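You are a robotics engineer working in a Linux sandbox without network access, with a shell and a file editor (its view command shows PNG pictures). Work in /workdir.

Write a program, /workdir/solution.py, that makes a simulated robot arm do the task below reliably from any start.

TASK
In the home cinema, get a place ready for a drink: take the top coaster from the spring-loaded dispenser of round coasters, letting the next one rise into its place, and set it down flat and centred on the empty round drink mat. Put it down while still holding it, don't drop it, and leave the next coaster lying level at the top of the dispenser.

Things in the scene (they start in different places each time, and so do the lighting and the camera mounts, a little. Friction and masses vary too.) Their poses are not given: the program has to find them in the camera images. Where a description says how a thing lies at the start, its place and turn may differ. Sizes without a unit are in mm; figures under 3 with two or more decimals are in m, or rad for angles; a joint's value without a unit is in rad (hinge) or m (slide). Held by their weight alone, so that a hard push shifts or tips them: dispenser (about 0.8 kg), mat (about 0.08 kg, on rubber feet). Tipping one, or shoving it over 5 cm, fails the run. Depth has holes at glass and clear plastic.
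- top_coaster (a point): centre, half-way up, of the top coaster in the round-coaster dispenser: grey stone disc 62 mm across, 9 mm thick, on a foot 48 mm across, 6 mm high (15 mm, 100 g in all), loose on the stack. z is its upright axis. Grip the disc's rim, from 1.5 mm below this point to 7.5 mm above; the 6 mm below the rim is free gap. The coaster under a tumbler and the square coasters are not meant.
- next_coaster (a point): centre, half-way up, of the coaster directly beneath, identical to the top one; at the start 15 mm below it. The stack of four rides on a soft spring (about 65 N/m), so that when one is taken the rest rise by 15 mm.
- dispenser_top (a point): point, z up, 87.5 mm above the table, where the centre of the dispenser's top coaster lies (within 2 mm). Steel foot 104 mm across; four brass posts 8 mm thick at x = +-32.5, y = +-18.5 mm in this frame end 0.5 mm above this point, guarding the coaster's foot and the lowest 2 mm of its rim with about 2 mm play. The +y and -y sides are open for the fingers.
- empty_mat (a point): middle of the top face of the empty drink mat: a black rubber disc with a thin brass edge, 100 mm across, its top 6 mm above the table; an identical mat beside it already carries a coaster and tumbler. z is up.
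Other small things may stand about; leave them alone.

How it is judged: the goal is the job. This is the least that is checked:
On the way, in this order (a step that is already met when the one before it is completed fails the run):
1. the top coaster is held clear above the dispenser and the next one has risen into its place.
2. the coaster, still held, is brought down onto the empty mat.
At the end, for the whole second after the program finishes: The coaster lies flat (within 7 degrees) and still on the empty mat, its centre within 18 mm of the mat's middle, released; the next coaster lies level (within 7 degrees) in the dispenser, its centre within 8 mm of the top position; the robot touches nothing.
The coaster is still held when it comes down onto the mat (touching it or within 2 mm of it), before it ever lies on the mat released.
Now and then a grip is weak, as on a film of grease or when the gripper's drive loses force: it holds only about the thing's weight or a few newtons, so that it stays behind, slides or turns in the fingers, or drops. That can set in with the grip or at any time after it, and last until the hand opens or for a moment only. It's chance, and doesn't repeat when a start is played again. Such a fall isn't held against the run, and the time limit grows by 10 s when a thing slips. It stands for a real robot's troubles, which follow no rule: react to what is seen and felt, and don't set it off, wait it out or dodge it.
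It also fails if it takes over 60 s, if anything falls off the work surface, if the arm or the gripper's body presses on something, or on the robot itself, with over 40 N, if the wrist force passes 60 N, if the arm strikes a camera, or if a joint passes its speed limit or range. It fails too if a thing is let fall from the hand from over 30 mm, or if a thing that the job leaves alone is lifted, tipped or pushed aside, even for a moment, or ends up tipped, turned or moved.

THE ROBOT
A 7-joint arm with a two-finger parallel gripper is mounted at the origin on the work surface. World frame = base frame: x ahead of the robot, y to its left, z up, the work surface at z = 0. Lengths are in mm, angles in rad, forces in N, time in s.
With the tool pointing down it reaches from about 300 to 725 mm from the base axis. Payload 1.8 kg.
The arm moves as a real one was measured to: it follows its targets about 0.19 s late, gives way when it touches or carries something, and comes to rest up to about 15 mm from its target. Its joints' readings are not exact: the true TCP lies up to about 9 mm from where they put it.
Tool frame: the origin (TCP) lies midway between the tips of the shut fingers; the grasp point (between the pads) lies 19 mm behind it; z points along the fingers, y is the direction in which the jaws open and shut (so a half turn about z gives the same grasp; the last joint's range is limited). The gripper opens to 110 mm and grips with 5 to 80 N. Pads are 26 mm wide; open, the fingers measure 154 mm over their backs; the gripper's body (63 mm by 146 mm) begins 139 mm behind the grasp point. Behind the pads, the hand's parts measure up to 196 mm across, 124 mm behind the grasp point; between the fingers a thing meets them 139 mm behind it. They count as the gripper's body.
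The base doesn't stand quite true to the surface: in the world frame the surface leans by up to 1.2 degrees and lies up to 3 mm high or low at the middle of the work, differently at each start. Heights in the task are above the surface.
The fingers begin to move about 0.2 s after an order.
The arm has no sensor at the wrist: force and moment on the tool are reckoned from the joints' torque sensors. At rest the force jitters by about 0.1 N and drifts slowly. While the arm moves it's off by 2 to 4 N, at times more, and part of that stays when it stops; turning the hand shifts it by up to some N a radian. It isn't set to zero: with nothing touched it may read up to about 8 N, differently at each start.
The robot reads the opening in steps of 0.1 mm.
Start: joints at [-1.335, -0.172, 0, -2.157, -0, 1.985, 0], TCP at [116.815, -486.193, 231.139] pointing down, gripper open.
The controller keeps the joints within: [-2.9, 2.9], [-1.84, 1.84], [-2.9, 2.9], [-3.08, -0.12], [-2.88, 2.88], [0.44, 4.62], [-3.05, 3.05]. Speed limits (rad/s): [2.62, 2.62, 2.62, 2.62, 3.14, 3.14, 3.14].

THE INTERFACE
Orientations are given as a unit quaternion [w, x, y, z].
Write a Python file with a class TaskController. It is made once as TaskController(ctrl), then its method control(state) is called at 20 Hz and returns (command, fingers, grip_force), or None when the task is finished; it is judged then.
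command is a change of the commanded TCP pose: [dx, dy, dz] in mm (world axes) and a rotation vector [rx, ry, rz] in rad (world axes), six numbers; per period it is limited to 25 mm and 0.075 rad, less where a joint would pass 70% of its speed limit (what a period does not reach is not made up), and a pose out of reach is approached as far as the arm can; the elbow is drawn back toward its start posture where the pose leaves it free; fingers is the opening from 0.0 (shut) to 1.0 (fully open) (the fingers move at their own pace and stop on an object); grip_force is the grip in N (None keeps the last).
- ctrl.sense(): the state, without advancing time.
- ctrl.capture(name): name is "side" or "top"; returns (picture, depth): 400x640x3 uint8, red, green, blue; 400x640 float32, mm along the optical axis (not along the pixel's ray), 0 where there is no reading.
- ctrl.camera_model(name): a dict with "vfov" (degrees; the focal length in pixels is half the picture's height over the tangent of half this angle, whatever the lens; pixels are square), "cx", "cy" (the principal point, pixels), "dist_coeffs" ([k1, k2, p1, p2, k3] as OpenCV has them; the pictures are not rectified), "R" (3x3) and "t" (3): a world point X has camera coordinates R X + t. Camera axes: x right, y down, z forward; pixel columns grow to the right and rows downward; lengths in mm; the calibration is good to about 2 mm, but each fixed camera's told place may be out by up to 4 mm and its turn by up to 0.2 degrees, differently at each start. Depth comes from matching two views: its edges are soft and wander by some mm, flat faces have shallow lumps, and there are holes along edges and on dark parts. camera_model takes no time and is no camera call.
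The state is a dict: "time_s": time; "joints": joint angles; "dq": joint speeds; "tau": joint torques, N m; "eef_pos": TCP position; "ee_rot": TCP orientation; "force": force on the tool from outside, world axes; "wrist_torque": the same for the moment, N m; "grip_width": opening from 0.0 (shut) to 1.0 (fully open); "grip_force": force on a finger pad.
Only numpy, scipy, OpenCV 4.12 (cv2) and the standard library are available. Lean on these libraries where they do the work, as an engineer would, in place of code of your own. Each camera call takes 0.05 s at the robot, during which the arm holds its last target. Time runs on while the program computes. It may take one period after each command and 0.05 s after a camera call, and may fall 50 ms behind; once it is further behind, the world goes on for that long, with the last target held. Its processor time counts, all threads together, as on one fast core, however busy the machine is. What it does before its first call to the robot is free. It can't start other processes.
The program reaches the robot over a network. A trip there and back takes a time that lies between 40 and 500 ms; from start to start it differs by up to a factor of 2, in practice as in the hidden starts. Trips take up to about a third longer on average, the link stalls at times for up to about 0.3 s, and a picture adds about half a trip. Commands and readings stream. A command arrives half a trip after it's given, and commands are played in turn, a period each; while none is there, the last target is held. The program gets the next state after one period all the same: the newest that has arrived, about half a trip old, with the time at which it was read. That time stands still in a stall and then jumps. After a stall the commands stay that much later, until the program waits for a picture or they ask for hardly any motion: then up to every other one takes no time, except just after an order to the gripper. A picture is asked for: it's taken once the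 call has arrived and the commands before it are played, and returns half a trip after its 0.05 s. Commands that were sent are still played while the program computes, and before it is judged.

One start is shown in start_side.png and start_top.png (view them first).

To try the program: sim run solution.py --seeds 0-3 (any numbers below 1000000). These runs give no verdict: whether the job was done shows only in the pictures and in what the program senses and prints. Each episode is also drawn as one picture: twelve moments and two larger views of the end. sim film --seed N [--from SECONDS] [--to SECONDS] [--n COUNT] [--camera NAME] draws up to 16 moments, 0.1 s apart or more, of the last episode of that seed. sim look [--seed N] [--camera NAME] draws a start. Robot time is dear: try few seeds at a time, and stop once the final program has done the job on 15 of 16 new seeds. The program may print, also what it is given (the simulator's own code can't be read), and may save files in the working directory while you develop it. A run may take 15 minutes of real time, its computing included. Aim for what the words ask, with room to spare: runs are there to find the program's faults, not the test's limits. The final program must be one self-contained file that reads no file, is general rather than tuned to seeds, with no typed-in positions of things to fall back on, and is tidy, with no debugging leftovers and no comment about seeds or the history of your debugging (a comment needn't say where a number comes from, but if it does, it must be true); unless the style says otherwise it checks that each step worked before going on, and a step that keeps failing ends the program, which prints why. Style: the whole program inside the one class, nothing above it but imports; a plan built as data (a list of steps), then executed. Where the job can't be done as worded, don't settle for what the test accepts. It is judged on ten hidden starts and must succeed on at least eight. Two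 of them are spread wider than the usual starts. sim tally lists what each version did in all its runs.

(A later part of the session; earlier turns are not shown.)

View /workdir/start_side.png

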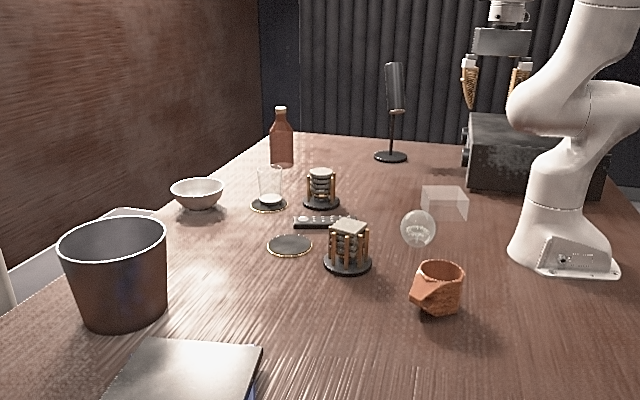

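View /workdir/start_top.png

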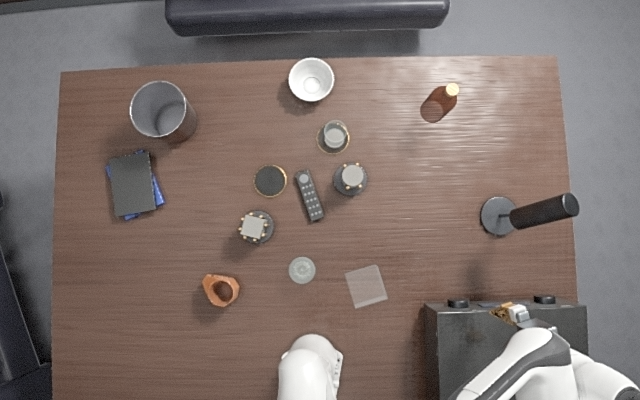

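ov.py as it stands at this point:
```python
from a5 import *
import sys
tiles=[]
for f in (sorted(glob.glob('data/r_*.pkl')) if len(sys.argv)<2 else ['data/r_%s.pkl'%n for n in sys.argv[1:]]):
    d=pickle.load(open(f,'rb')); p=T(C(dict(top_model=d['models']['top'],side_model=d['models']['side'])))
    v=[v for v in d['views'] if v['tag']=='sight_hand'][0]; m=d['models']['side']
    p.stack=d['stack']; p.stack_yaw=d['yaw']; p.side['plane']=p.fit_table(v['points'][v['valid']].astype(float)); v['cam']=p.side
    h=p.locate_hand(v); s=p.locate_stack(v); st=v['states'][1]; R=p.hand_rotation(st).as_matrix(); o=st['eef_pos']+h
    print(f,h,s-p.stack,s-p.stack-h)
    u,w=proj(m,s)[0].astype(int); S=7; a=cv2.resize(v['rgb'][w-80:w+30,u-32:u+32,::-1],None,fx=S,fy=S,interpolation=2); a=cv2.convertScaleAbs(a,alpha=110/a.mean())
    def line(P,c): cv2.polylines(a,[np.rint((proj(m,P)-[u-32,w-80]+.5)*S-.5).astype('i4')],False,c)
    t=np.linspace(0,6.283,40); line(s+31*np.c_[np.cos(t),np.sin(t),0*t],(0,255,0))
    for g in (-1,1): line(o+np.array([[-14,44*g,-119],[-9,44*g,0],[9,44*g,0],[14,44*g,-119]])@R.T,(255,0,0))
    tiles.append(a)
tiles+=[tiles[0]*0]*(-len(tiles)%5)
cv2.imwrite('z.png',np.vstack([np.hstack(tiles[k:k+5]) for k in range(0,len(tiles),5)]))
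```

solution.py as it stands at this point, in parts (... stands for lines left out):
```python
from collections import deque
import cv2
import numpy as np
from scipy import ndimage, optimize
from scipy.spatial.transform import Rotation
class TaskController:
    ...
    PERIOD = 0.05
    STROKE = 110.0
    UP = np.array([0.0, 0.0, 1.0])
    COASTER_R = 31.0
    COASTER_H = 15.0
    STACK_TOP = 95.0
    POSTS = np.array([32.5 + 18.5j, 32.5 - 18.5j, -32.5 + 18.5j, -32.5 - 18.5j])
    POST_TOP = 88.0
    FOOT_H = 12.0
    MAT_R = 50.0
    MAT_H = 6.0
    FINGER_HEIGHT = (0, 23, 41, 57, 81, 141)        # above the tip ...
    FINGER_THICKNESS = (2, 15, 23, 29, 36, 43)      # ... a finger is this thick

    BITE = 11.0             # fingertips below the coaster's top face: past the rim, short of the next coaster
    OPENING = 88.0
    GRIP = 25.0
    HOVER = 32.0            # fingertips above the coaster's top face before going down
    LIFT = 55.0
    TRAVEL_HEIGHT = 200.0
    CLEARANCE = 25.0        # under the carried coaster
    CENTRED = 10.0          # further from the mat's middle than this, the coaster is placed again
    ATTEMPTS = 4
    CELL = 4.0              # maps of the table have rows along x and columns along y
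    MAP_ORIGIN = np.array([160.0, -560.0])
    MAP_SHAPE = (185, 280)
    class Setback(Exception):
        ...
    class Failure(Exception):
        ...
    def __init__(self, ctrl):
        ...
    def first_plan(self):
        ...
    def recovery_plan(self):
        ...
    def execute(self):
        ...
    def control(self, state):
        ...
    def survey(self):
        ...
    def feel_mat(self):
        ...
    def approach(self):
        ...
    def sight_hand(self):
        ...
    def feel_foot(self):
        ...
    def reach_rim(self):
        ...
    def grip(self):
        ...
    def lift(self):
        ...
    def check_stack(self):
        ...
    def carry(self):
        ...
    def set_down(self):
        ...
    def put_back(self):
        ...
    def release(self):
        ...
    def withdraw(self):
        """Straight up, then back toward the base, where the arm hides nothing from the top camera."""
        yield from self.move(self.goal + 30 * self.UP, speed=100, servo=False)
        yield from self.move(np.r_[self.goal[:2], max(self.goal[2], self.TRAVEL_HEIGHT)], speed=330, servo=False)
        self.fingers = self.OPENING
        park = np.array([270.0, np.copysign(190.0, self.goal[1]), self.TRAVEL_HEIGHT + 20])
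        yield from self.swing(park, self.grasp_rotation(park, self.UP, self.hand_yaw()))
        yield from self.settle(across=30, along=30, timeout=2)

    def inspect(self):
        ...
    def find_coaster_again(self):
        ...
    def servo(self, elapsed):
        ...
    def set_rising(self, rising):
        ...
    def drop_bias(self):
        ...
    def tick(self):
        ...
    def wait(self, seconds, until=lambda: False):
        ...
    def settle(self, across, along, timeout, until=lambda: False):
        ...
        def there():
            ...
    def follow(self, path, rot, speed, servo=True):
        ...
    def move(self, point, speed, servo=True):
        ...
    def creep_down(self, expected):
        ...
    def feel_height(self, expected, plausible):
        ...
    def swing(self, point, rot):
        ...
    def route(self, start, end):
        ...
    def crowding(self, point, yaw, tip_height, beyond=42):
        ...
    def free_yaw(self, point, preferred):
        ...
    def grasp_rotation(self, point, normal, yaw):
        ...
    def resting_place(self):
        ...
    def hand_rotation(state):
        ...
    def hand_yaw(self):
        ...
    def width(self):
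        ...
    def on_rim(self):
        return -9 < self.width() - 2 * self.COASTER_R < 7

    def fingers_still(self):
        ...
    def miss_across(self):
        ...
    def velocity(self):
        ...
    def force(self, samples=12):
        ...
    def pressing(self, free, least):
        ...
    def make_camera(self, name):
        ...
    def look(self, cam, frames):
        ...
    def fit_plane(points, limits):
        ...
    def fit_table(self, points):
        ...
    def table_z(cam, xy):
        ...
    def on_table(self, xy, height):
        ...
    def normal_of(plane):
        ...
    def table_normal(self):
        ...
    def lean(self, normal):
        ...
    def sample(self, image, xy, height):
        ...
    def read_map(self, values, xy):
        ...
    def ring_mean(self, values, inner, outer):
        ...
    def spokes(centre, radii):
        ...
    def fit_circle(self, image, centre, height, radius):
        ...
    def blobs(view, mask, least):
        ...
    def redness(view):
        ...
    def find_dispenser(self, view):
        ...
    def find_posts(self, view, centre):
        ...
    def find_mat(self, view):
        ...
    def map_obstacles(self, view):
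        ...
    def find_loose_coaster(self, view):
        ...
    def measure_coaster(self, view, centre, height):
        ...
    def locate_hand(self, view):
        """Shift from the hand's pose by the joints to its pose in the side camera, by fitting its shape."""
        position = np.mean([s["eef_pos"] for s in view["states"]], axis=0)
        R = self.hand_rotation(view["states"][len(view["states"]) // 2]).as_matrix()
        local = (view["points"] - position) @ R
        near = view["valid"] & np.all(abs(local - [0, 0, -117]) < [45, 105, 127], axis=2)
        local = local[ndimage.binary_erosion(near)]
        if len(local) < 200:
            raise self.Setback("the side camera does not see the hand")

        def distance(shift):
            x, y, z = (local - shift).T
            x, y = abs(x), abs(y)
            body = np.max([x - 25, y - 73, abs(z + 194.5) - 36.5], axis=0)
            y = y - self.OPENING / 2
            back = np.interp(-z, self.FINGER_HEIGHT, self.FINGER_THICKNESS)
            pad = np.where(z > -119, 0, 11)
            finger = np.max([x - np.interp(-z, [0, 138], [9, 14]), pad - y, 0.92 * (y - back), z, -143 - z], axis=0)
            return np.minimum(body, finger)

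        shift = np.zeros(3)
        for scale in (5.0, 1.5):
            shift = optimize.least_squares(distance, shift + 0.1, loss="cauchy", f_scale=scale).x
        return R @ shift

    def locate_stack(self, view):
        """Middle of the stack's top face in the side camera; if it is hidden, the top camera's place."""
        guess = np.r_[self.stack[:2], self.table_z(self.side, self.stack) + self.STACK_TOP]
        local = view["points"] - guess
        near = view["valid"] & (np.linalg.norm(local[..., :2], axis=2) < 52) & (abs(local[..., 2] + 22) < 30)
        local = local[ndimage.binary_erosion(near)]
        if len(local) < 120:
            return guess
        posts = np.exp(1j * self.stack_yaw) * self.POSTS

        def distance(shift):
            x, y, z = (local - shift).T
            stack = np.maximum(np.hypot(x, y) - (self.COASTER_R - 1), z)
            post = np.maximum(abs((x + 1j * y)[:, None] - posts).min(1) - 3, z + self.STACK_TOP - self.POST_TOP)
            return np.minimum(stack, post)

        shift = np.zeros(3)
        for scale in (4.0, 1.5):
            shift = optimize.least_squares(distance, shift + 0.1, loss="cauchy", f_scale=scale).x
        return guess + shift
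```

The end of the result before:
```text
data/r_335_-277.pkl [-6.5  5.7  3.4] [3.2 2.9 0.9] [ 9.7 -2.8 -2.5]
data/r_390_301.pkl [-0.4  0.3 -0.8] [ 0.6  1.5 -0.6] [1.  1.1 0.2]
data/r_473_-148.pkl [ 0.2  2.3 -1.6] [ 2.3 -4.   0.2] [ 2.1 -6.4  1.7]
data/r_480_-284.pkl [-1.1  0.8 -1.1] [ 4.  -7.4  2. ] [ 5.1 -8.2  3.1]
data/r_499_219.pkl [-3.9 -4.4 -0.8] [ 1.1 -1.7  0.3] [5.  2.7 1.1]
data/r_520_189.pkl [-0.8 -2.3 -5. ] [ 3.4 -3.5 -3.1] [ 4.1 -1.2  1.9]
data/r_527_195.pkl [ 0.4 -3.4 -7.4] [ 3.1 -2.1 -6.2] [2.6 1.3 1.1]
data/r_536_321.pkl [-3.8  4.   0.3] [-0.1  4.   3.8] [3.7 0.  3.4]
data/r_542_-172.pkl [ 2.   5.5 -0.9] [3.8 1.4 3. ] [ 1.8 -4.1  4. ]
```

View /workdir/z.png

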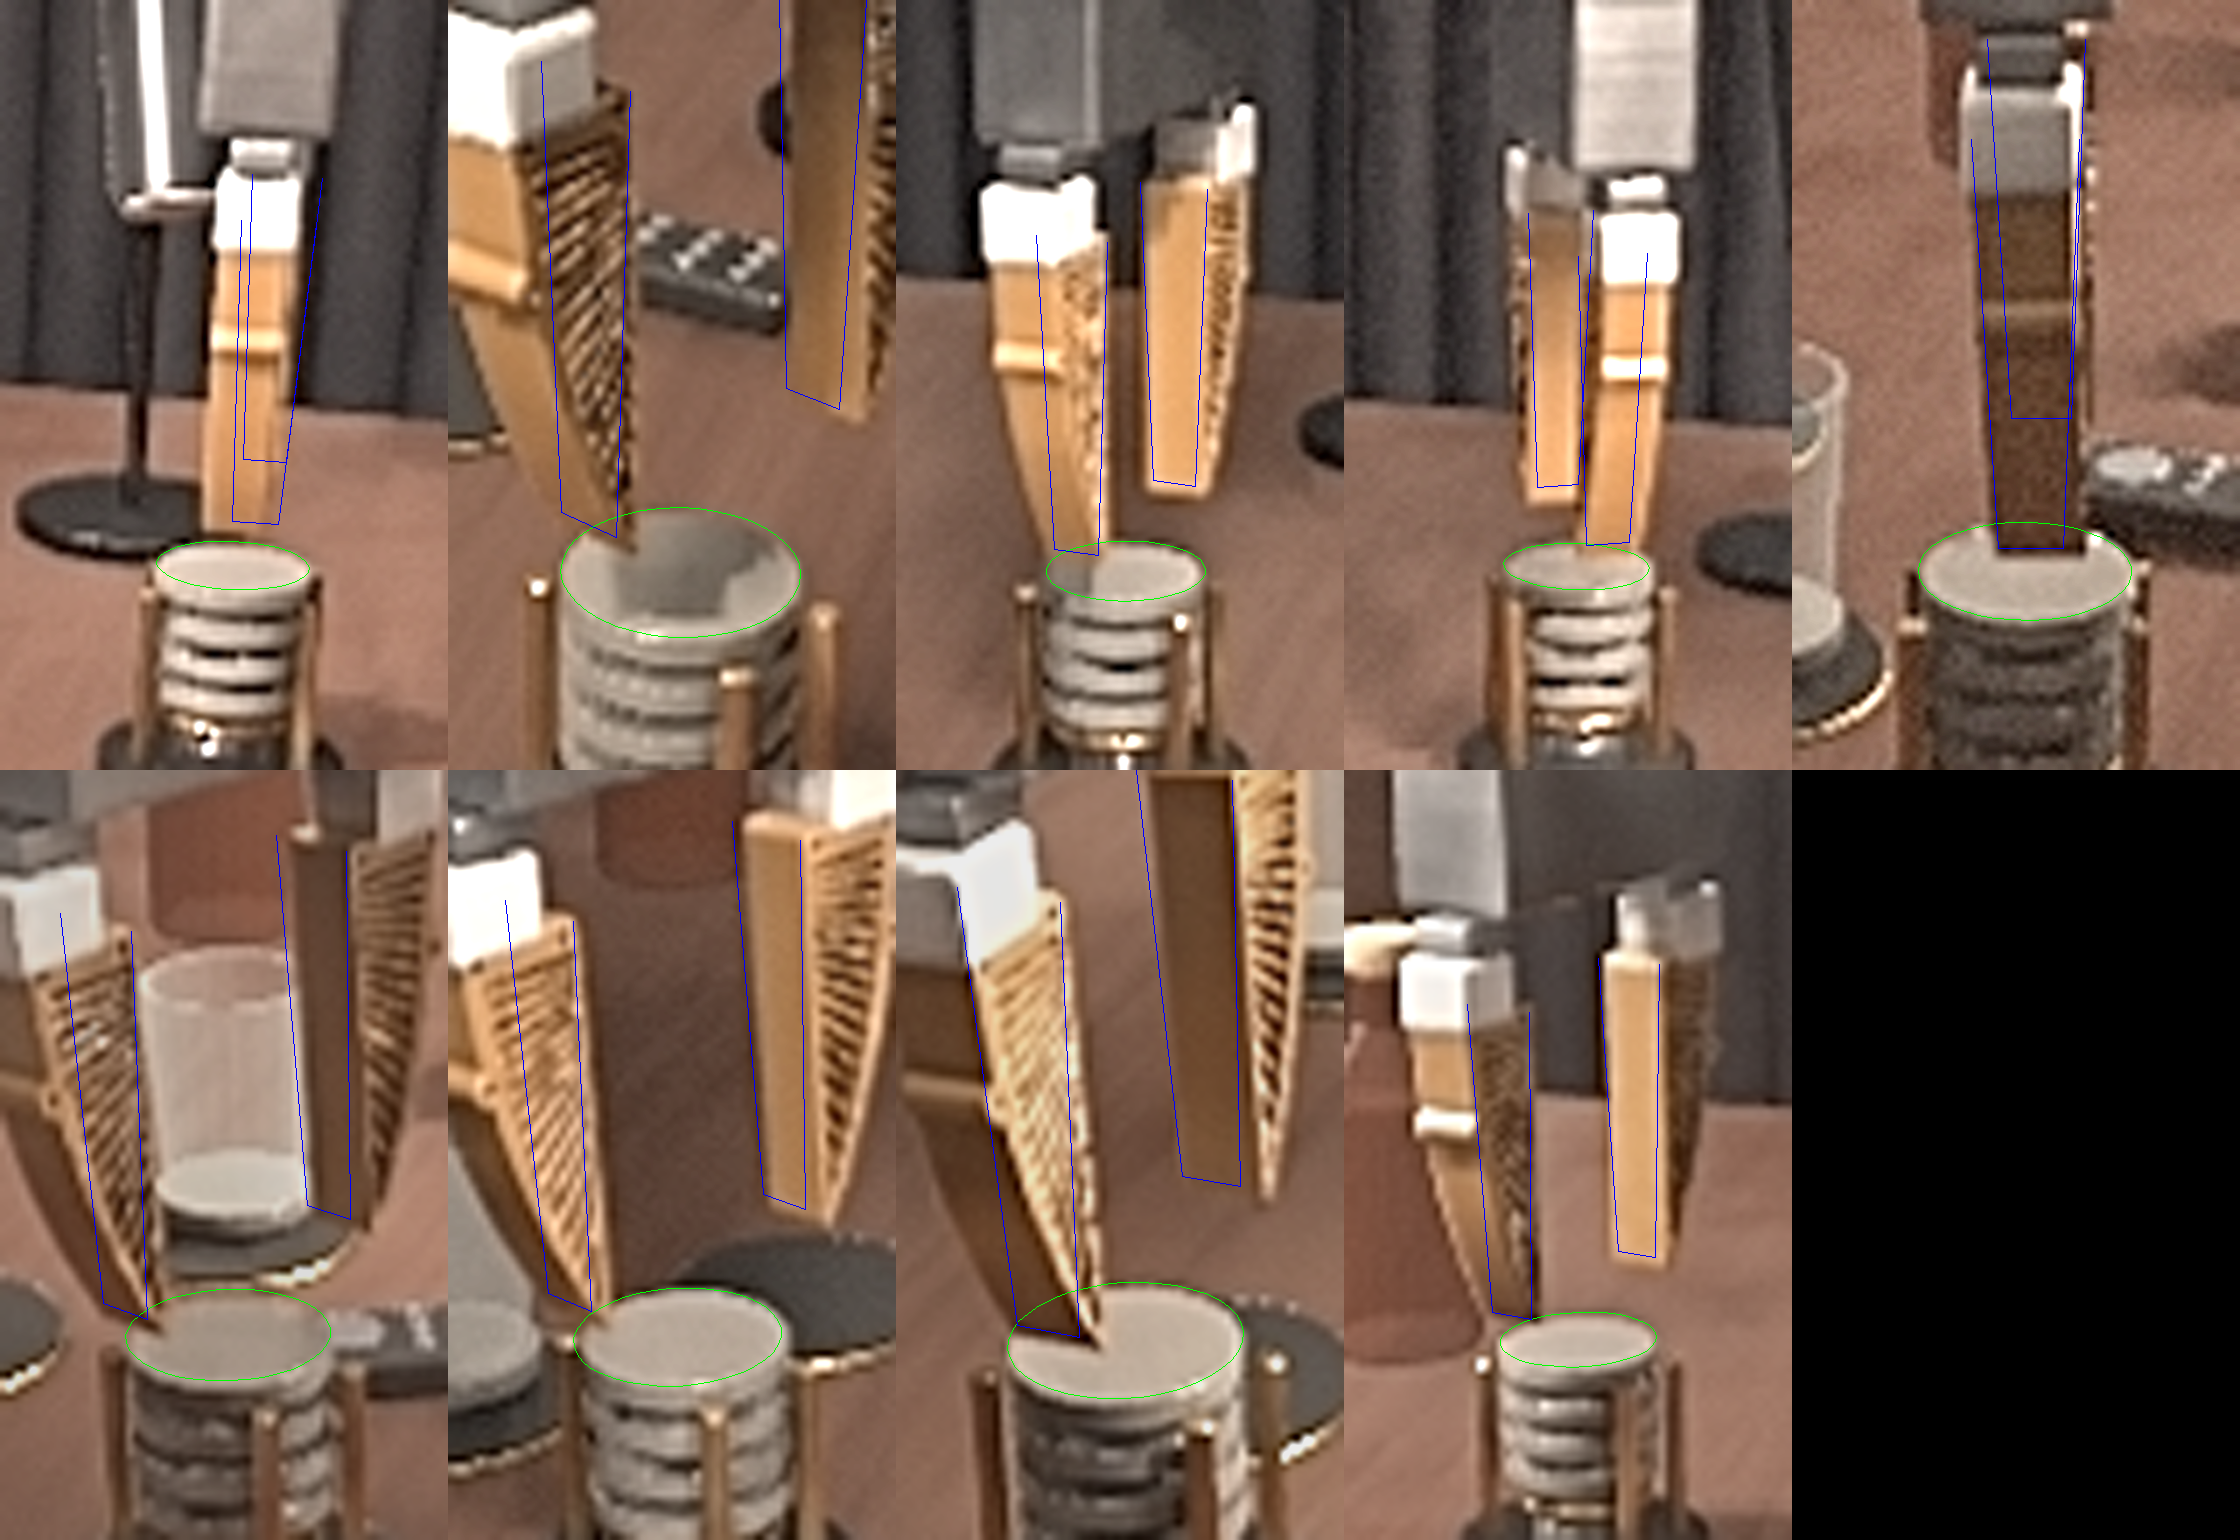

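```bash
cd /workdir; python3 - <<'E'
exec(open('/workdir/ed.py').read())
between("        def distance(shift):\n            x, y, z = (local - shift).T\n            x, y = abs","    def locate_stack",'''        # The hand is symmetric, so across the line of sight its axis lies midway between its outlines.
        sight = (position - self.side["origin"]) @ R
        across = np.cross(sight, self.UP) / np.hypot(*sight[:2])
        slices = [local[abs(local[:, 2] + up) < 5] @ across for up in (*range(30, 120, 10), *range(175, 220, 10))]
        middles = [(s.min() + s.max()) / 2 for s in slices if len(s) > 8]
        if len(middles) < 5:
            raise self.Setback("the side camera does not see the hand")
        axes = np.array([np.cross(self.UP, across), self.UP])
        sideways = np.median(middles) * across

        def distance(rest):
            x, y, z = (local - sideways - rest @ axes).T
            x, y = abs(x), abs(y)
            body = np.max([x - 25, y - 73, abs(z + 196) - 38], axis=0)
            y = y - self.OPENING / 2
            back = np.interp(-z, self.FINGER_HEIGHT, self.FINGER_THICKNESS)
            pad = np.where(z > -122, 0, 11)
            finger = np.max([x - 13, pad - y, 0.92 * (y - back), z, -146 - z], axis=0)
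            return np.minimum(body, finger)

        return R @ (sideways + self.fit_shift(distance, 2) @ axes)

''')
rep('''        if len(local) < 200:
            raise self.Setback("the side camera does not see the hand")

''','\n')
i=s.index("        shift = np.zeros(3)\n        for scale in (4.0")
s=s[:i]+'''        return guess + self.fit_shift(distance, 3)

    @staticmethod
    def fit_shift(distance, size):
        """The shift that brings most points onto a model's surface, first loosely, then tightly."""
        shift = np.ones(size)
        for scale in (5.0, 1.5):
            shift = optimize.least_squares(distance, shift, loss="cauchy", f_scale=scale, x_scale=5.0).x
        return shift
'''
rep("(0, 23, 41, 57, 81, 141) ","(0, 26, 44, 60, 84, 144) ")
rep('''        park = np.array([270.0, np.copysign(190.0, self.goal[1]), self.TRAVEL_HEIGHT + 20])
''','''        parks = [np.array([270.0, y, self.TRAVEL_HEIGHT + 20]) for y in (190.0, -190.0)]
        hides = [min(np.hypot(*(park - place)[:2]) for place in (self.stack, self.goal)) < 210 for park in parks]
        park = min(zip(hides, parks), key=lambda option: (option[0], np.linalg.norm(option[1] - self.goal)))[1]
''')
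open('/workdir/solution.py','w').write(s)
E
sed -i 's/\[-14,44\*g,-119\],\[-9,44\*g,0\],\[9,44\*g,0\],\[14,44\*g,-119\]/[-13,44*g,-122],[-13,44*g,0],[13,44*g,0],[13,44*g,-122]/' ov.py; python3 ov.py
```

View /workdir/z.png

```text
data/r_335_-277.pkl [1.8 6.1 0.4] [3.1 2.9 0.9] [ 1.3 -3.3  0.4]
data/r_390_301.pkl [-1.2 -0.  -3.8] [ 0.6  1.5 -0.6] [1.7 1.5 3.2]
data/r_473_-148.pkl [ 0.6  2.4 -4. ] [ 2.3 -4.   0.2] [ 1.7 -6.5  4.2]
data/r_480_-284.pkl [-1.2  0.8 -4.1] [ 4.  -7.4  2. ] [ 5.2 -8.2  6.1]
data/r_499_219.pkl [-3.  -4.1 -3.7] [ 1.1 -1.7  0.3] [4.2 2.4 4. ]
data/r_520_189.pkl [-0.8 -2.5 -7.3] [ 3.4 -3.5 -3.1] [ 4.2 -1.   4.2]
data/r_527_195.pkl [ -0.9  -4.9 -10.1] [ 3.1 -2.1 -6.2] [4.  2.8 3.9]
data/r_536_321.pkl [-5.2  3.5 -2.6] [-0.1  4.   3.8] [5.1 0.5 6.4]
data/r_542_-172.pkl [ 2.2  5.7 -3.2] [3.8 1.4 3. ] [ 1.5 -4.2  6.2]
```

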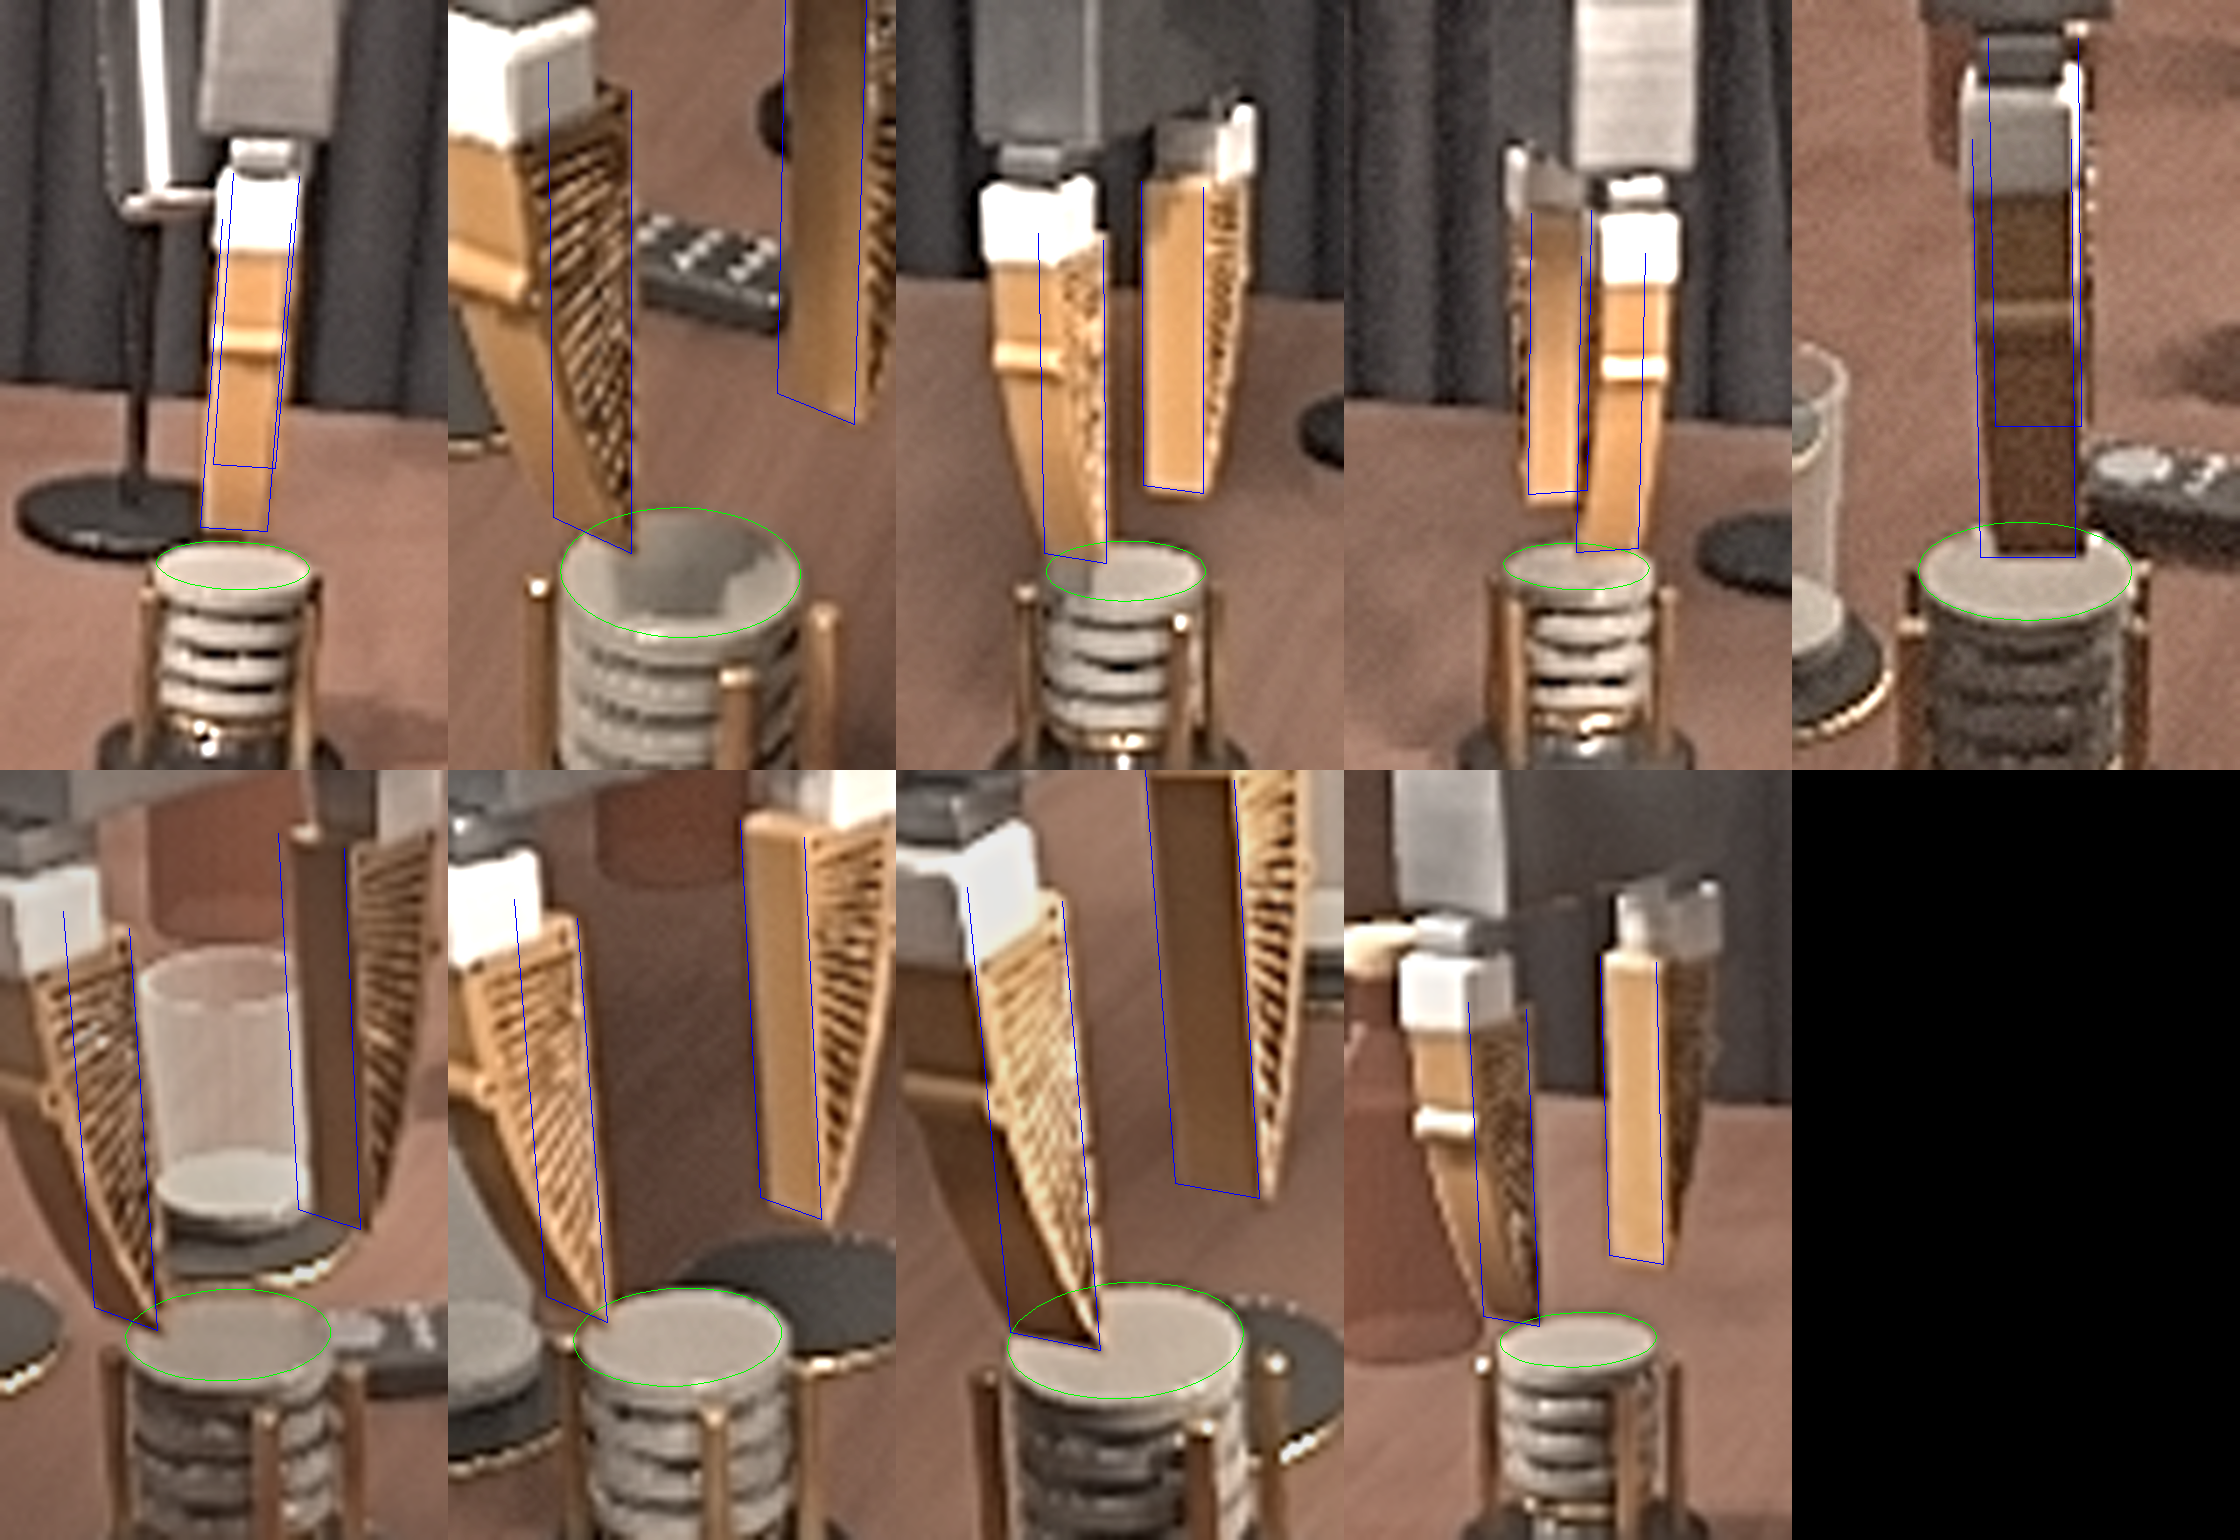

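```bash
cd /workdir; sed -i 's/return -9 < self.width() - 2 \* self.COASTER_R < 7/return -13 < self.width() - 2 * self.COASTER_R < 7/' solution.py
cat > mk.sh <<'X'
# name tag ticks [extra]
cat solution.py dbg_tail.py > $1.py; cat >> $1.py <<E
    cnt=0
    def hook(s,r):
        if s.tag=='$2' or s.cnt: s.cnt+=1
        if $3<s.cnt<=$3+4: return r[0],68/110,r[2]
        return r
$4
E
X
bash mk.sh ta lift 6 "    def crowding(s,p,y,t,beyond=42): return 9 if beyond>50 else super().crowding(p,y,t)"; bash mk.sh tb lift 20; bash mk.sh tc carry 28; bash mk.sh td set_down 6
for p in "ta 10" "tb 11" "tc 12" "td 13"; do set -- $p; sim run $1.py --seeds $2 > $1.out 2>&1; done; cat t[abcd].out | grep -v feel_mat.*0.0 | cut -c1-170
```

```text
seed 10: ran (38.88 s, 0.29 s of it while the program computed)
  peaks (forces smoothed over 0.04 s; joint_speed as a share of its limit): {'wrist_N': 8.8, 'joint_speed': 0.41}
  printed:
      0.0 survey       goal [ 117.  -486.7  232. ] err [0. 0. 0.] bias [0. 0. 0.] F [1.6 4.9 2.9] w 109.9  
      8.5 feel_mat     goal [559.1 171.3 200. ] err [  0.8  -0.2 -84.3] bias [-8.5  1.7  3.6] F [1.  1.6 2.7] w 0.4  
     10.3 approach     goal [407.4 143.4 135.3] err [-1.5 -3.6 -0.9] bias [-0.8  4.7  2.4] F [1.3 3.2 3.1] w 88.0  
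     10.3 sight_hand   goal [407.4 143.4 135.3] err [-1.5 -3.6 -0.9] bias [-0.8  4.7  2.4] F [1.3 3.2 3.1] w 88.0 off [ 5.5 -1.7  4.9] 
     10.3 feel_foot    goal [407.4 143.4 135.3] err [-1.5 -3.6 -0.9] bias [-0.8  4.7  2.4] F [1.3 3.2 3.1] w 88.0 off [ 5.5 -1.7  4.9] 
     14.9 reach_rim    goal [412.2 142.2  92.3] err [0.4 0.1 1. ] bias [ 1.2  1.8 -3.2] F [1.  4.2 2.5] w 88.0  
     16.1 grip         goal [412.2 142.2  92.3] err [ 0.5  0.4 -0.4] bias [ 1.2  1.8 -3.2] F [0.9 3.6 2.3] w 56.6  
    17.1 s, lift: the coaster slipped from the fingers
     17.1 put_back     goal [412.2 142.2 146.9] err [  0.5   0.4 -25.4] bias [-7.4 -1.9  1.2] F [0.1 3.4 2.3] w 35.8  
     17.1 release      goal [412.2 142.2 146.9] err [  0.5   0.4 -25.4] bias [-7.4 -1.9  1.2] F [0.1 3.4 2.3] w 35.8  
     19.7 withdraw     goal [ 270. -190.  220.] err [ 7.6 -3.4  1.3] bias [-2.8  2.9 -1.2] F [1.6 2.9 2.3] w 88.0  
     19.7 find_coaster_again goal [ 270. -190.  220.] err [ 7.6 -3.4  1.3] bias [-2.8  2.9 -1.2] F [1.6 2.9 2.3] w 88.0  
     19.7 feel_mat     goal [ 270. -190.  220.] err [ 7.6 -3.4  1.3] bias [-2.8  2.9 -1.2] F [1.6 2.9 2.3] w 88.0  
     22.6 approach     goal [414.9 143.1 134.5] err [-0.7  1.3 -2.4] bias [1.3 0.7 1. ] F [2.1 2.4 3.5] w 88.0  
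     22.6 sight_hand   goal [414.9 143.1 134.5] err [-0.7  1.3 -2.4] bias [1.3 0.7 1. ] F [2.1 2.4 3.5] w 88.0 off [ 5.5 -1.7  4.9] 
     22.6 feel_foot    goal [414.9 143.1 134.5] err [-0.7  1.3 -2.4] bias [1.3 0.7 1. ] F [2.1 2.4 3.5] w 88.0 off [ 5.5 -1.7  4.9] 
     24.7 reach_rim    goal [414.2 143.6  91.5] err [-1.3 -0.4  0.9] bias [ 1.1 -1.4 -0.1] F [1.6 3.3 4.4] w 88.0  
     25.7 grip         goal [414.2 143.6  91.5] err [-1.  -0.1  1.2] bias [ 1.1 -1.4 -0.1] F [1.3 3.1 4. ] w 56.4  
     27.3 lift         goal [414.2 143.6 146.5] err [ 0.4  0.  -2.7] bias [-5.6 -4.1  3.8] F [1.5 3.4 1.7] w 56.4  
     27.3 check_stack  goal [414.2 143.6 146.5] err [ 0.4  0.  -2.7] bias [-5.6 -4.1  3.8] F [1.5 3.4 1.7] w 56.4  
     29.8 carry        goal [564.5 169.6  51.2] err [-6.5  1.4 -3.7] bias [ 3.8 -1.6  1.7] F [0.5 2.5 1.1] w 56.4  
     32.6 set_down     goal [564.5 169.6   8.5] err [ 1.2 -0.4  9.9] bias [ 6.7 -0.5  1.7] F [0.3 2.8 6.2] w 56.4  dz 2.3
     33.3 release      goal [564.5 169.6   8.5] err [ 2.3 -0.1  6.9] bias [ 6.7 -0.5  1.7] F [-0.3  3.3  4.1] w 80.6  
     36.9 withdraw     goal [ 270. -190.  220.] err [ 9.6 -2.   1.3] bias [-1.8  2.8 -1.2] F [1.5 1.9 4.2] w 88.0  
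    the coaster is 2.1 mm from the middle of the mat
     36.9 inspect      goal [ 270. -190.  220.] err [ 9.6 -2.   1.3] bias [-1.8  2.8 -1.2] F [1.5 1.9 4.2] w 88.0  
    done: the coaster lies on the mat and the next one has risen
    log 406_143
seed 10 drawn, picture: /workdir/pics/film_22_10.png
1 run
seed 11: ran (44.02 s, 0.32 s of it while the program computed)
  peaks (forces smoothed over 0.04 s; joint_speed as a share of its limit): {'wrist_N': 9.31, 'joint_speed': 0.31}
  printed:
      0.0 survey       goal [ 117.1 -486.7  232. ] err [0. 0. 0.] bias [0. 0. 0.] F [-2.3  1.9 -2.3] w 109.9  
      0.0 feel_mat     goal [ 117.1 -486.7  232. ] err [0. 0. 0.] bias [0. 0. 0.] F [-2.3  1.9 -2.3] w 109.9  
      6.2 approach     goal [365.6 336.9 119. ] err [-3.4 -2.4 -3. ] bias [0.7 0.2 0. ] F [-1.7  2.3 -0.8] w 88.0  
      6.2 sight_hand   goal [365.6 336.9 119. ] err [-3.4 -2.4 -3. ] bias [0.7 0.2 0. ] F [-1.7  2.3 -0.8] w 88.0 off [7.1 0.  9. ] 
     12.0 feel_foot    goal [373.2 336.3  -0.7] err [ 0.2 -0.4 10.2] bias [ 0.   2.3 -0.3] F [-1.1 -0.6  4.3] w 88.0 off [7.1 0.  6.9] 
     15.6 reach_rim    goal [372.9 336.7  82.9] err [0.5 0.6 0.2] bias [-7.6  1.   5.8] F [-1.   2.1 -1.2] w 88.0  
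     16.7 grip         goal [372.9 336.7  82.9] err [0.5 0.4 0.3] bias [-7.6  1.   5.8] F [-0.6  1.8 -1.3] w 58.5  
     18.3 lift         goal [372.9 336.7 137.9] err [ 0.2 -0.2 -0.2] bias [-9.   1.   5.8] F [-0.3  0.8 -3.2] w 65.7  
     18.3 check_stack  goal [372.9 336.7 137.9] err [ 0.2 -0.2 -0.2] bias [-9.   1.   5.8] F [-0.3  0.8 -3.2] w 65.7  
    18.8 s, carry: the coaster slipped from the fingers
     18.8 put_back     goal [364.  337.4 143.5] err [ 8.9 -0.4 -5.5] bias [0. 0. 0.] F [-0.1  1.3 -3.2] w 0.4  
     18.8 release      goal [364.  337.4 143.5] err [ 8.9 -0.4 -5.5] bias [0. 0. 0.] F [-0.1  1.3 -3.2] w 0.4  
     22.2 withdraw     goal [ 270. -190.  220.] err [ 6.9 -4.5  0.7] bias [-2.7  2.9 -1.1] F [ 0.1  2.3 -1.9] w 88.0  
     22.2 find_coaster_again goal [ 270. -190.  220.] err [ 6.9 -4.5  0.7] bias [-2.7  2.9 -1.1] F [ 0.1  2.3 -1.9] w 88.0  
     22.2 feel_mat     goal [ 270. -190.  220.] err [ 6.9 -4.5  0.7] bias [-2.7  2.9 -1.1] F [ 0.1  2.3 -1.9] w 88.0  
     26.1 approach     goal [370.4 335.1 126.4] err [ 0.1  0.4 -3.4] bias [2.3 0.9 0.6] F [-1.2  1.1 -0.1] w 88.0  
     26.1 sight_hand   goal [370.4 335.1 126.4] err [ 0.1  0.4 -3.4] bias [2.3 0.9 0.6] F [-1.2  1.1 -0.1] w 88.0 off [7.1 0.  6.9] 
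     26.1 feel_foot    goal [370.4 335.1 126.4] err [ 0.1  0.4 -3.4] bias [2.3 0.9 0.6] F [-1.2  1.1 -0.1] w 88.0 off [7.1 0.  6.9] 
     28.4 reach_rim    goal [370.6 334.9  83.4] err [-1.1 -0.4 -0.3] bias [ 1.9  0.7 -0.7] F [-1.2  2.2  0.3] w 88.0  
     29.5 grip         goal [370.6 334.9  83.4] err [-0.5 -0.3 -0.2] bias [ 1.9  0.7 -0.7] F [-1.8  1.8  0.9] w 58.5  
     31.1 lift         goal [370.6 334.9 138.4] err [ 0.6 -0.9 -2.6] bias [-5.4 -4.   3.5] F [-0.3  1.1 -2.4] w 58.5  
     31.1 check_stack  goal [370.6 334.9 138.4] err [ 0.6 -0.9 -2.6] bias [-5.4 -4.   3.5] F [-0.3  1.1 -2.4] w 58.5  
     34.6 carry        goal [601.2  75.6  45.2] err [ 2.1 -5.2 -1.5] bias [0.4 2.1 0.5] F [-1.4  2.2 -2.7] w 58.5  
     37.4 set_down     goal [601.2  75.6   2.2] err [-3.6  0.1 10. ] bias [ 9.3 -0.6  0.5] F [-4.6  0.9  2.3] w 58.5  dz 2.0
     38.2 release      goal [601.2  75.6   2.2] err [1.4 0.7 5.3] bias [ 9.3 -0.6  0.5] F [-2.5  3.7  3.7] w 83.1  
     41.8 withdraw     goal [ 270. -190.  220.] err [ 9.7 -1.7  1.6] bias [-2.3  3.4 -1.6] F [-0.1  1.3 -1.8] w 88.0  
    the coaster is 2.3 mm from the middle of the mat
     41.8 inspect      goal [ 270. -190.  220.] err [ 9.7 -1.7  1.6] bias [-2.3  3.4 -1.6] F [-0.1  1.3 -1.8] w 88.0  
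    done: the coaster lies on the mat and the next one has risen
    log 365_336
seed 11 drawn, picture: /workdir/pics/film_23_11.png
1 run
seed 12: ran (39.14 s, 0.23 s of it while the program computed)
  peaks (forces smoothed over 0.04 s; joint_speed as a share of its limit): {'wrist_N': 7.41, 'joint_speed': 0.36}
  printed:
      0.0 survey       goal [ 117.1 -486.7  232. ] err [0. 0. 0.] bias [0. 0. 0.] F [ 2.7  3.3 -0.9] w 109.9  
      0.0 feel_mat     goal [ 117.1 -486.7  232. ] err [0. 0. 0.] bias [0. 0. 0.] F [ 2.7  3.3 -0.9] w 109.9  
      3.8 approach     goal [ 487.1 -287.   127.7] err [ 1.7  2.1 -3.9] bias [-0.3 -5.4  0.9] F [ 2.6  3.6 -1.2] w 88.0  
      3.8 sight_hand   goal [ 487.1 -287.   127.7] err [ 1.7  2.1 -3.9] bias [-0.3 -5.4  0.9] F [ 2.6  3.6 -1.2] w 88.0 off [-0.1 -8.7  3.8] 
      9.3 feel_foot    goal [ 488.5 -296.5   11.5] err [-0.8 -0.7  8.5] bias [-0.2 -1.4 -1.3] F [0.9 3.6 4.9] w 88.0 off [-0.1 -8.7  5.3] 
     12.7 reach_rim    goal [ 487.7 -296.1   90. ] err [-0.8  0.3 -1. ] bias [-6.1  4.9  6. ] F [ 0.9  2.8 -1.5] w 88.0  
     13.7 grip         goal [ 487.7 -296.1   90. ] err [-0.9  0.3  0.1] bias [-6.1  4.9  6. ] F [ 0.9  3.6 -1.4] w 58.5  
     15.2 lift         goal [ 487.7 -296.1  145. ] err [ 0.7 -0.7 -0.1] bias [-4.   5.2  6. ] F [ 1.   1.9 -3.9] w 58.5  
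     15.2 check_stack  goal [ 487.7 -296.1  145. ] err [ 0.7 -0.7 -0.1] bias [-4.   5.2  6. ] F [ 1.   1.9 -3.9] w 58.5  
    17.7 s, carry: the coaster slipped from the fingers
     17.7 put_back     goal [570.5 -64.7  52.4] err [-8.3 -4.3 -1.2] bias [ 1.1 -0.6  0.5] F [ 1.6  1.1 -0.8] w 35.8  
     17.7 release      goal [570.5 -64.7  52.4] err [-8.3 -4.3 -1.2] bias [ 1.1 -0.6  0.5] F [ 1.6  1.1 -0.8] w 35.8  
     20.4 withdraw     goal [ 270. -190.  220.] err [ 9.9 -0.5  2.3] bias [-0.8  2.3 -1.9] F [1.5 2.2 0. ] w 88.0  
     20.4 find_coaster_again goal [ 270. -190.  220.] err [ 9.9 -0.5  2.3] bias [-0.8  2.3 -1.9] F [1.5 2.2 0. ] w 88.0  
     20.4 feel_mat     goal [ 270. -190.  220.] err [ 9.9 -0.5  2.3] bias [-0.8  2.3 -1.9] F [1.5 2.2 0. ] w 88.0  
     23.7 approach     goal [529.  -92.7  61.2] err [-0.6  0.3 -3.2] bias [ 0.3 -3.6 -0.1] F [ 2.3  3.4 -0.7] w 88.0  
     23.7 sight_hand   goal [529.  -92.7  61.2] err [-0.6  0.3 -3.2] bias [ 0.3 -3.6 -0.1] F [ 2.3  3.4 -0.7] w 88.0 off [-0.1 -8.7  5.3] 
     23.7 feel_foot    goal [529.  -92.7  61.2] err [-0.6  0.3 -3.2] bias [ 0.3 -3.6 -0.1] F [ 2.3  3.4 -0.7] w 88.0 off [-0.1 -8.7  5.3] 
     26.2 reach_rim    goal [529.6 -93.   18.2] err [-1.5  0.  -0.5] bias [ 1.1 -2.8 -0.4] F [1.4 3.9 1.1] w 88.0  
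     27.3 grip         goal [529.6 -93.   18.2] err [-1.1  0.5 -0.5] bias [ 1.1 -2.8 -0.4] F [2.  5.2 0.5] w 58.5  
     28.8 lift         goal [529.6 -93.   73.2] err [ 1.  -0.9 -1.7] bias [-7.7  0.8  4.1] F [ 3.   2.4 -2.2] w 58.5  
     28.8 check_stack  goal [529.6 -93.   73.2] err [ 1.  -0.9 -1.7] bias [-7.7  0.8  4.1] F [ 3.   2.4 -2.2] w 58.5  
     30.1 carry        goal [570.5 -64.7  52.4] err [-0.2  2.2 -1.3] bias [ 2.5 -3.1  0.7] F [ 1.6  2.2 -2.1] w 58.5  
     32.9 set_down     goal [570.5 -64.7   9. ] err [-1.9  0.3  9.3] bias [ 8.4 -1.8  0.7] F [-0.1  2.2  2.5] w 58.5  dz 0.8
     33.8 release      goal [570.5 -64.7   9. ] err [1.6 0.4 4.5] bias [ 8.4 -1.8  0.7] F [3.2 3.5 0.1] w 85.1  
     36.9 withdraw     goal [ 270. -190.  220.] err [ 9.4 -0.6  2.1] bias [-0.7  1.9 -1.7] F [ 3.   2.3 -0.7] w 88.0  
    the coaster is 4.6 mm from the middle of the mat
     36.9 inspect      goal [ 270. -190.  220.] err [ 9.4 -0.6  2.1] bias [-0.7  1.9 -1.7] F [ 3.   2.3 -0.7] w 88.0  
    done: the coaster lies on the mat and the next one has risen
    log 487_-287
seed 12 drawn, picture: /workdir/pics/film_24_12.png
1 run
seed 13: ran (46.1 s, 0.24 s of it while the program computed)
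  peaks (forces smoothed over 0.04 s; joint_speed as a share of its limit): {'wrist_N': 8.61, 'joint_speed': 0.4}
  printed:
      0.0 survey       goal [ 117.  -486.7  232. ] err [0. 0. 0.] bias [0. 0. 0.] F [-2.   5.6  1.3] w 109.9  
      0.0 feel_mat     goal [ 117.  -486.7  232. ] err [0. 0. 0.] bias [0. 0. 0.] F [-2.   5.6  1.3] w 109.9  
      4.0 approach     goal [ 442.4 -206.8  132. ] err [-1.   4.4 -3.8] bias [-0.8 -2.1 -0.4] F [0.4 3.7 2. ] w 88.0  
      4.0 sight_hand   goal [ 442.4 -206.8  132. ] err [-1.   4.4 -3.8] bias [-0.8 -2.1 -0.4] F [0.4 3.7 2. ] w 88.0 off [-4.  -8.8 -3.7] 
      9.4 feel_foot    goal [ 437.5 -215.     6.1] err [0.2 0.2 9.9] bias [-1.  -3.7 -1.8] F [-0.8  4.4  7.3] w 88.0 off [-4.  -8.8 -0.4] 
     13.4 reach_rim    goal [ 438.  -215.3   88.6] err [ 1.1 -0.8  0.4] bias [-6.5  1.2  7. ] F [-0.3  3.2  2.2] w 88.0  
     14.6 grip         goal [ 438.  -215.3   88.6] err [ 0.8 -0.7  1. ] bias [-6.5  1.2  7. ] F [0.1 3.8 2.1] w 58.5  
     16.2 lift         goal [ 438.  -215.3  143.6] err [-0.6  0.3  0.7] bias [-5.5  1.2  6.7] F [ 0.5  3.1 -0.5] w 54.9  
     16.2 check_stack  goal [ 438.  -215.3  143.6] err [-0.6  0.3  0.7] bias [-5.5  1.2  6.7] F [ 0.5  3.1 -0.5] w 54.9  
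     19.7 carry        goal [680.2 -35.9  48.1] err [ 1.3  3.2 -2.2] bias [ 1.2 -3.5 -0.7] F [0.2 5.  1.1] w 54.9  
    20.8 s, set_down: the coaster slipped from the fingers
     20.8 put_back     goal [680.2 -35.9  22.7] err [-2.8 -3.7 11.4] bias [ 0.1 -1.  -0.7] F [1.4 2.7 1.8] w 48.1  
     20.8 release      goal [680.2 -35.9  22.7] err [-2.8 -3.7 11.4] bias [ 0.1 -1.  -0.7] F [1.4 2.7 1.8] w 48.1  
     24.6 withdraw     goal [270. 190. 220.] err [9.7 1.  1.2] bias [-3.4 -3.5 -2. ] F [2.1 4.3 2.1] w 88.0  
     24.6 find_coaster_again goal [270. 190. 220.] err [9.7 1.  1.2] bias [-3.4 -3.5 -2. ] F [2.1 4.3 2.1] w 88.0  
     24.6 feel_mat     goal [270. 190. 220.] err [9.7 1.  1.2] bias [-3.4 -3.5 -2. ] F [2.1 4.3 2.1] w 88.0  
     28.9 approach     goal [671.1 -39.6  56.5] err [ 0.5  1.9 -2.7] bias [0.6 3.3 0.3] F [1.2 2.4 2.6] w 88.0  
     28.9 sight_hand   goal [671.1 -39.6  56.5] err [ 0.5  1.9 -2.7] bias [0.6 3.3 0.3] F [1.2 2.4 2.6] w 88.0 off [-4.  -8.8 -0.4] 
     28.9 feel_foot    goal [671.1 -39.6  56.5] err [ 0.5  1.9 -2.7] bias [0.6 3.3 0.3] F [1.2 2.4 2.6] w 88.0 off [-4.  -8.8 -0.4] 
     32.2 reach_rim    goal [670.7 -39.3  13.5] err [-0.9  0.2 -0.9] bias [ 4.6 -2.3  1.2] F [1.4 2.7 3. ] w 88.0  
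     33.4 grip         goal [670.7 -39.3  13.5] err [1.3 1.  0.7] bias [ 4.6 -2.3  1.2] F [1.2 3.8 2.6] w 56.3  
     34.9 lift         goal [670.7 -39.3  68.5] err [ 5.1 -0.   0.9] bias [-9.7 -1.8  5. ] F [ 1.   4.6 -0.6] w 56.3  
     34.9 check_stack  goal [670.7 -39.3  68.5] err [ 5.1 -0.   0.9] bias [-9.7 -1.8  5. ] F [ 1.   4.6 -0.6] w 56.3  
     35.9 carry        goal [680.2 -35.9  48.1] err [-7.6  3.3 -2.8] bias [ 1.2 -2.2  1.2] F [0.5 3.8 1.1] w 56.3  
     39.1 set_down     goal [680.2 -35.9   0. ] err [ 1.3 -1.1 13.8] bias [ 6.4 -0.7  1.2] F [-1.5  3.1  5.5] w 56.3  dz 0.8
     40.0 release      goal [680.2 -35.9   0. ] err [4.1 2.4 8. ] bias [ 6.4 -0.7  1.2] F [-0.2  6.3  7.6] w 84.4  
     43.7 withdraw     goal [270. 190. 220.] err [11.   1.3  1.4] bias [-1.  -2.9 -1.8] F [-0.1  4.2  1.5] w 88.0  
    the coaster is 6.0 mm from the middle of the mat
     43.7 inspect      goal [270. 190. 220.] err [11.   1.3  1.4] bias [-1.  -2.9 -1.8] F [-0.1  4.2  1.5] w 88.0  
    done: the coaster lies on the mat and the next one has risen
    log 442_-206
seed 13 drawn, picture: /workdir/pics/film_25_13.png
1 run
```

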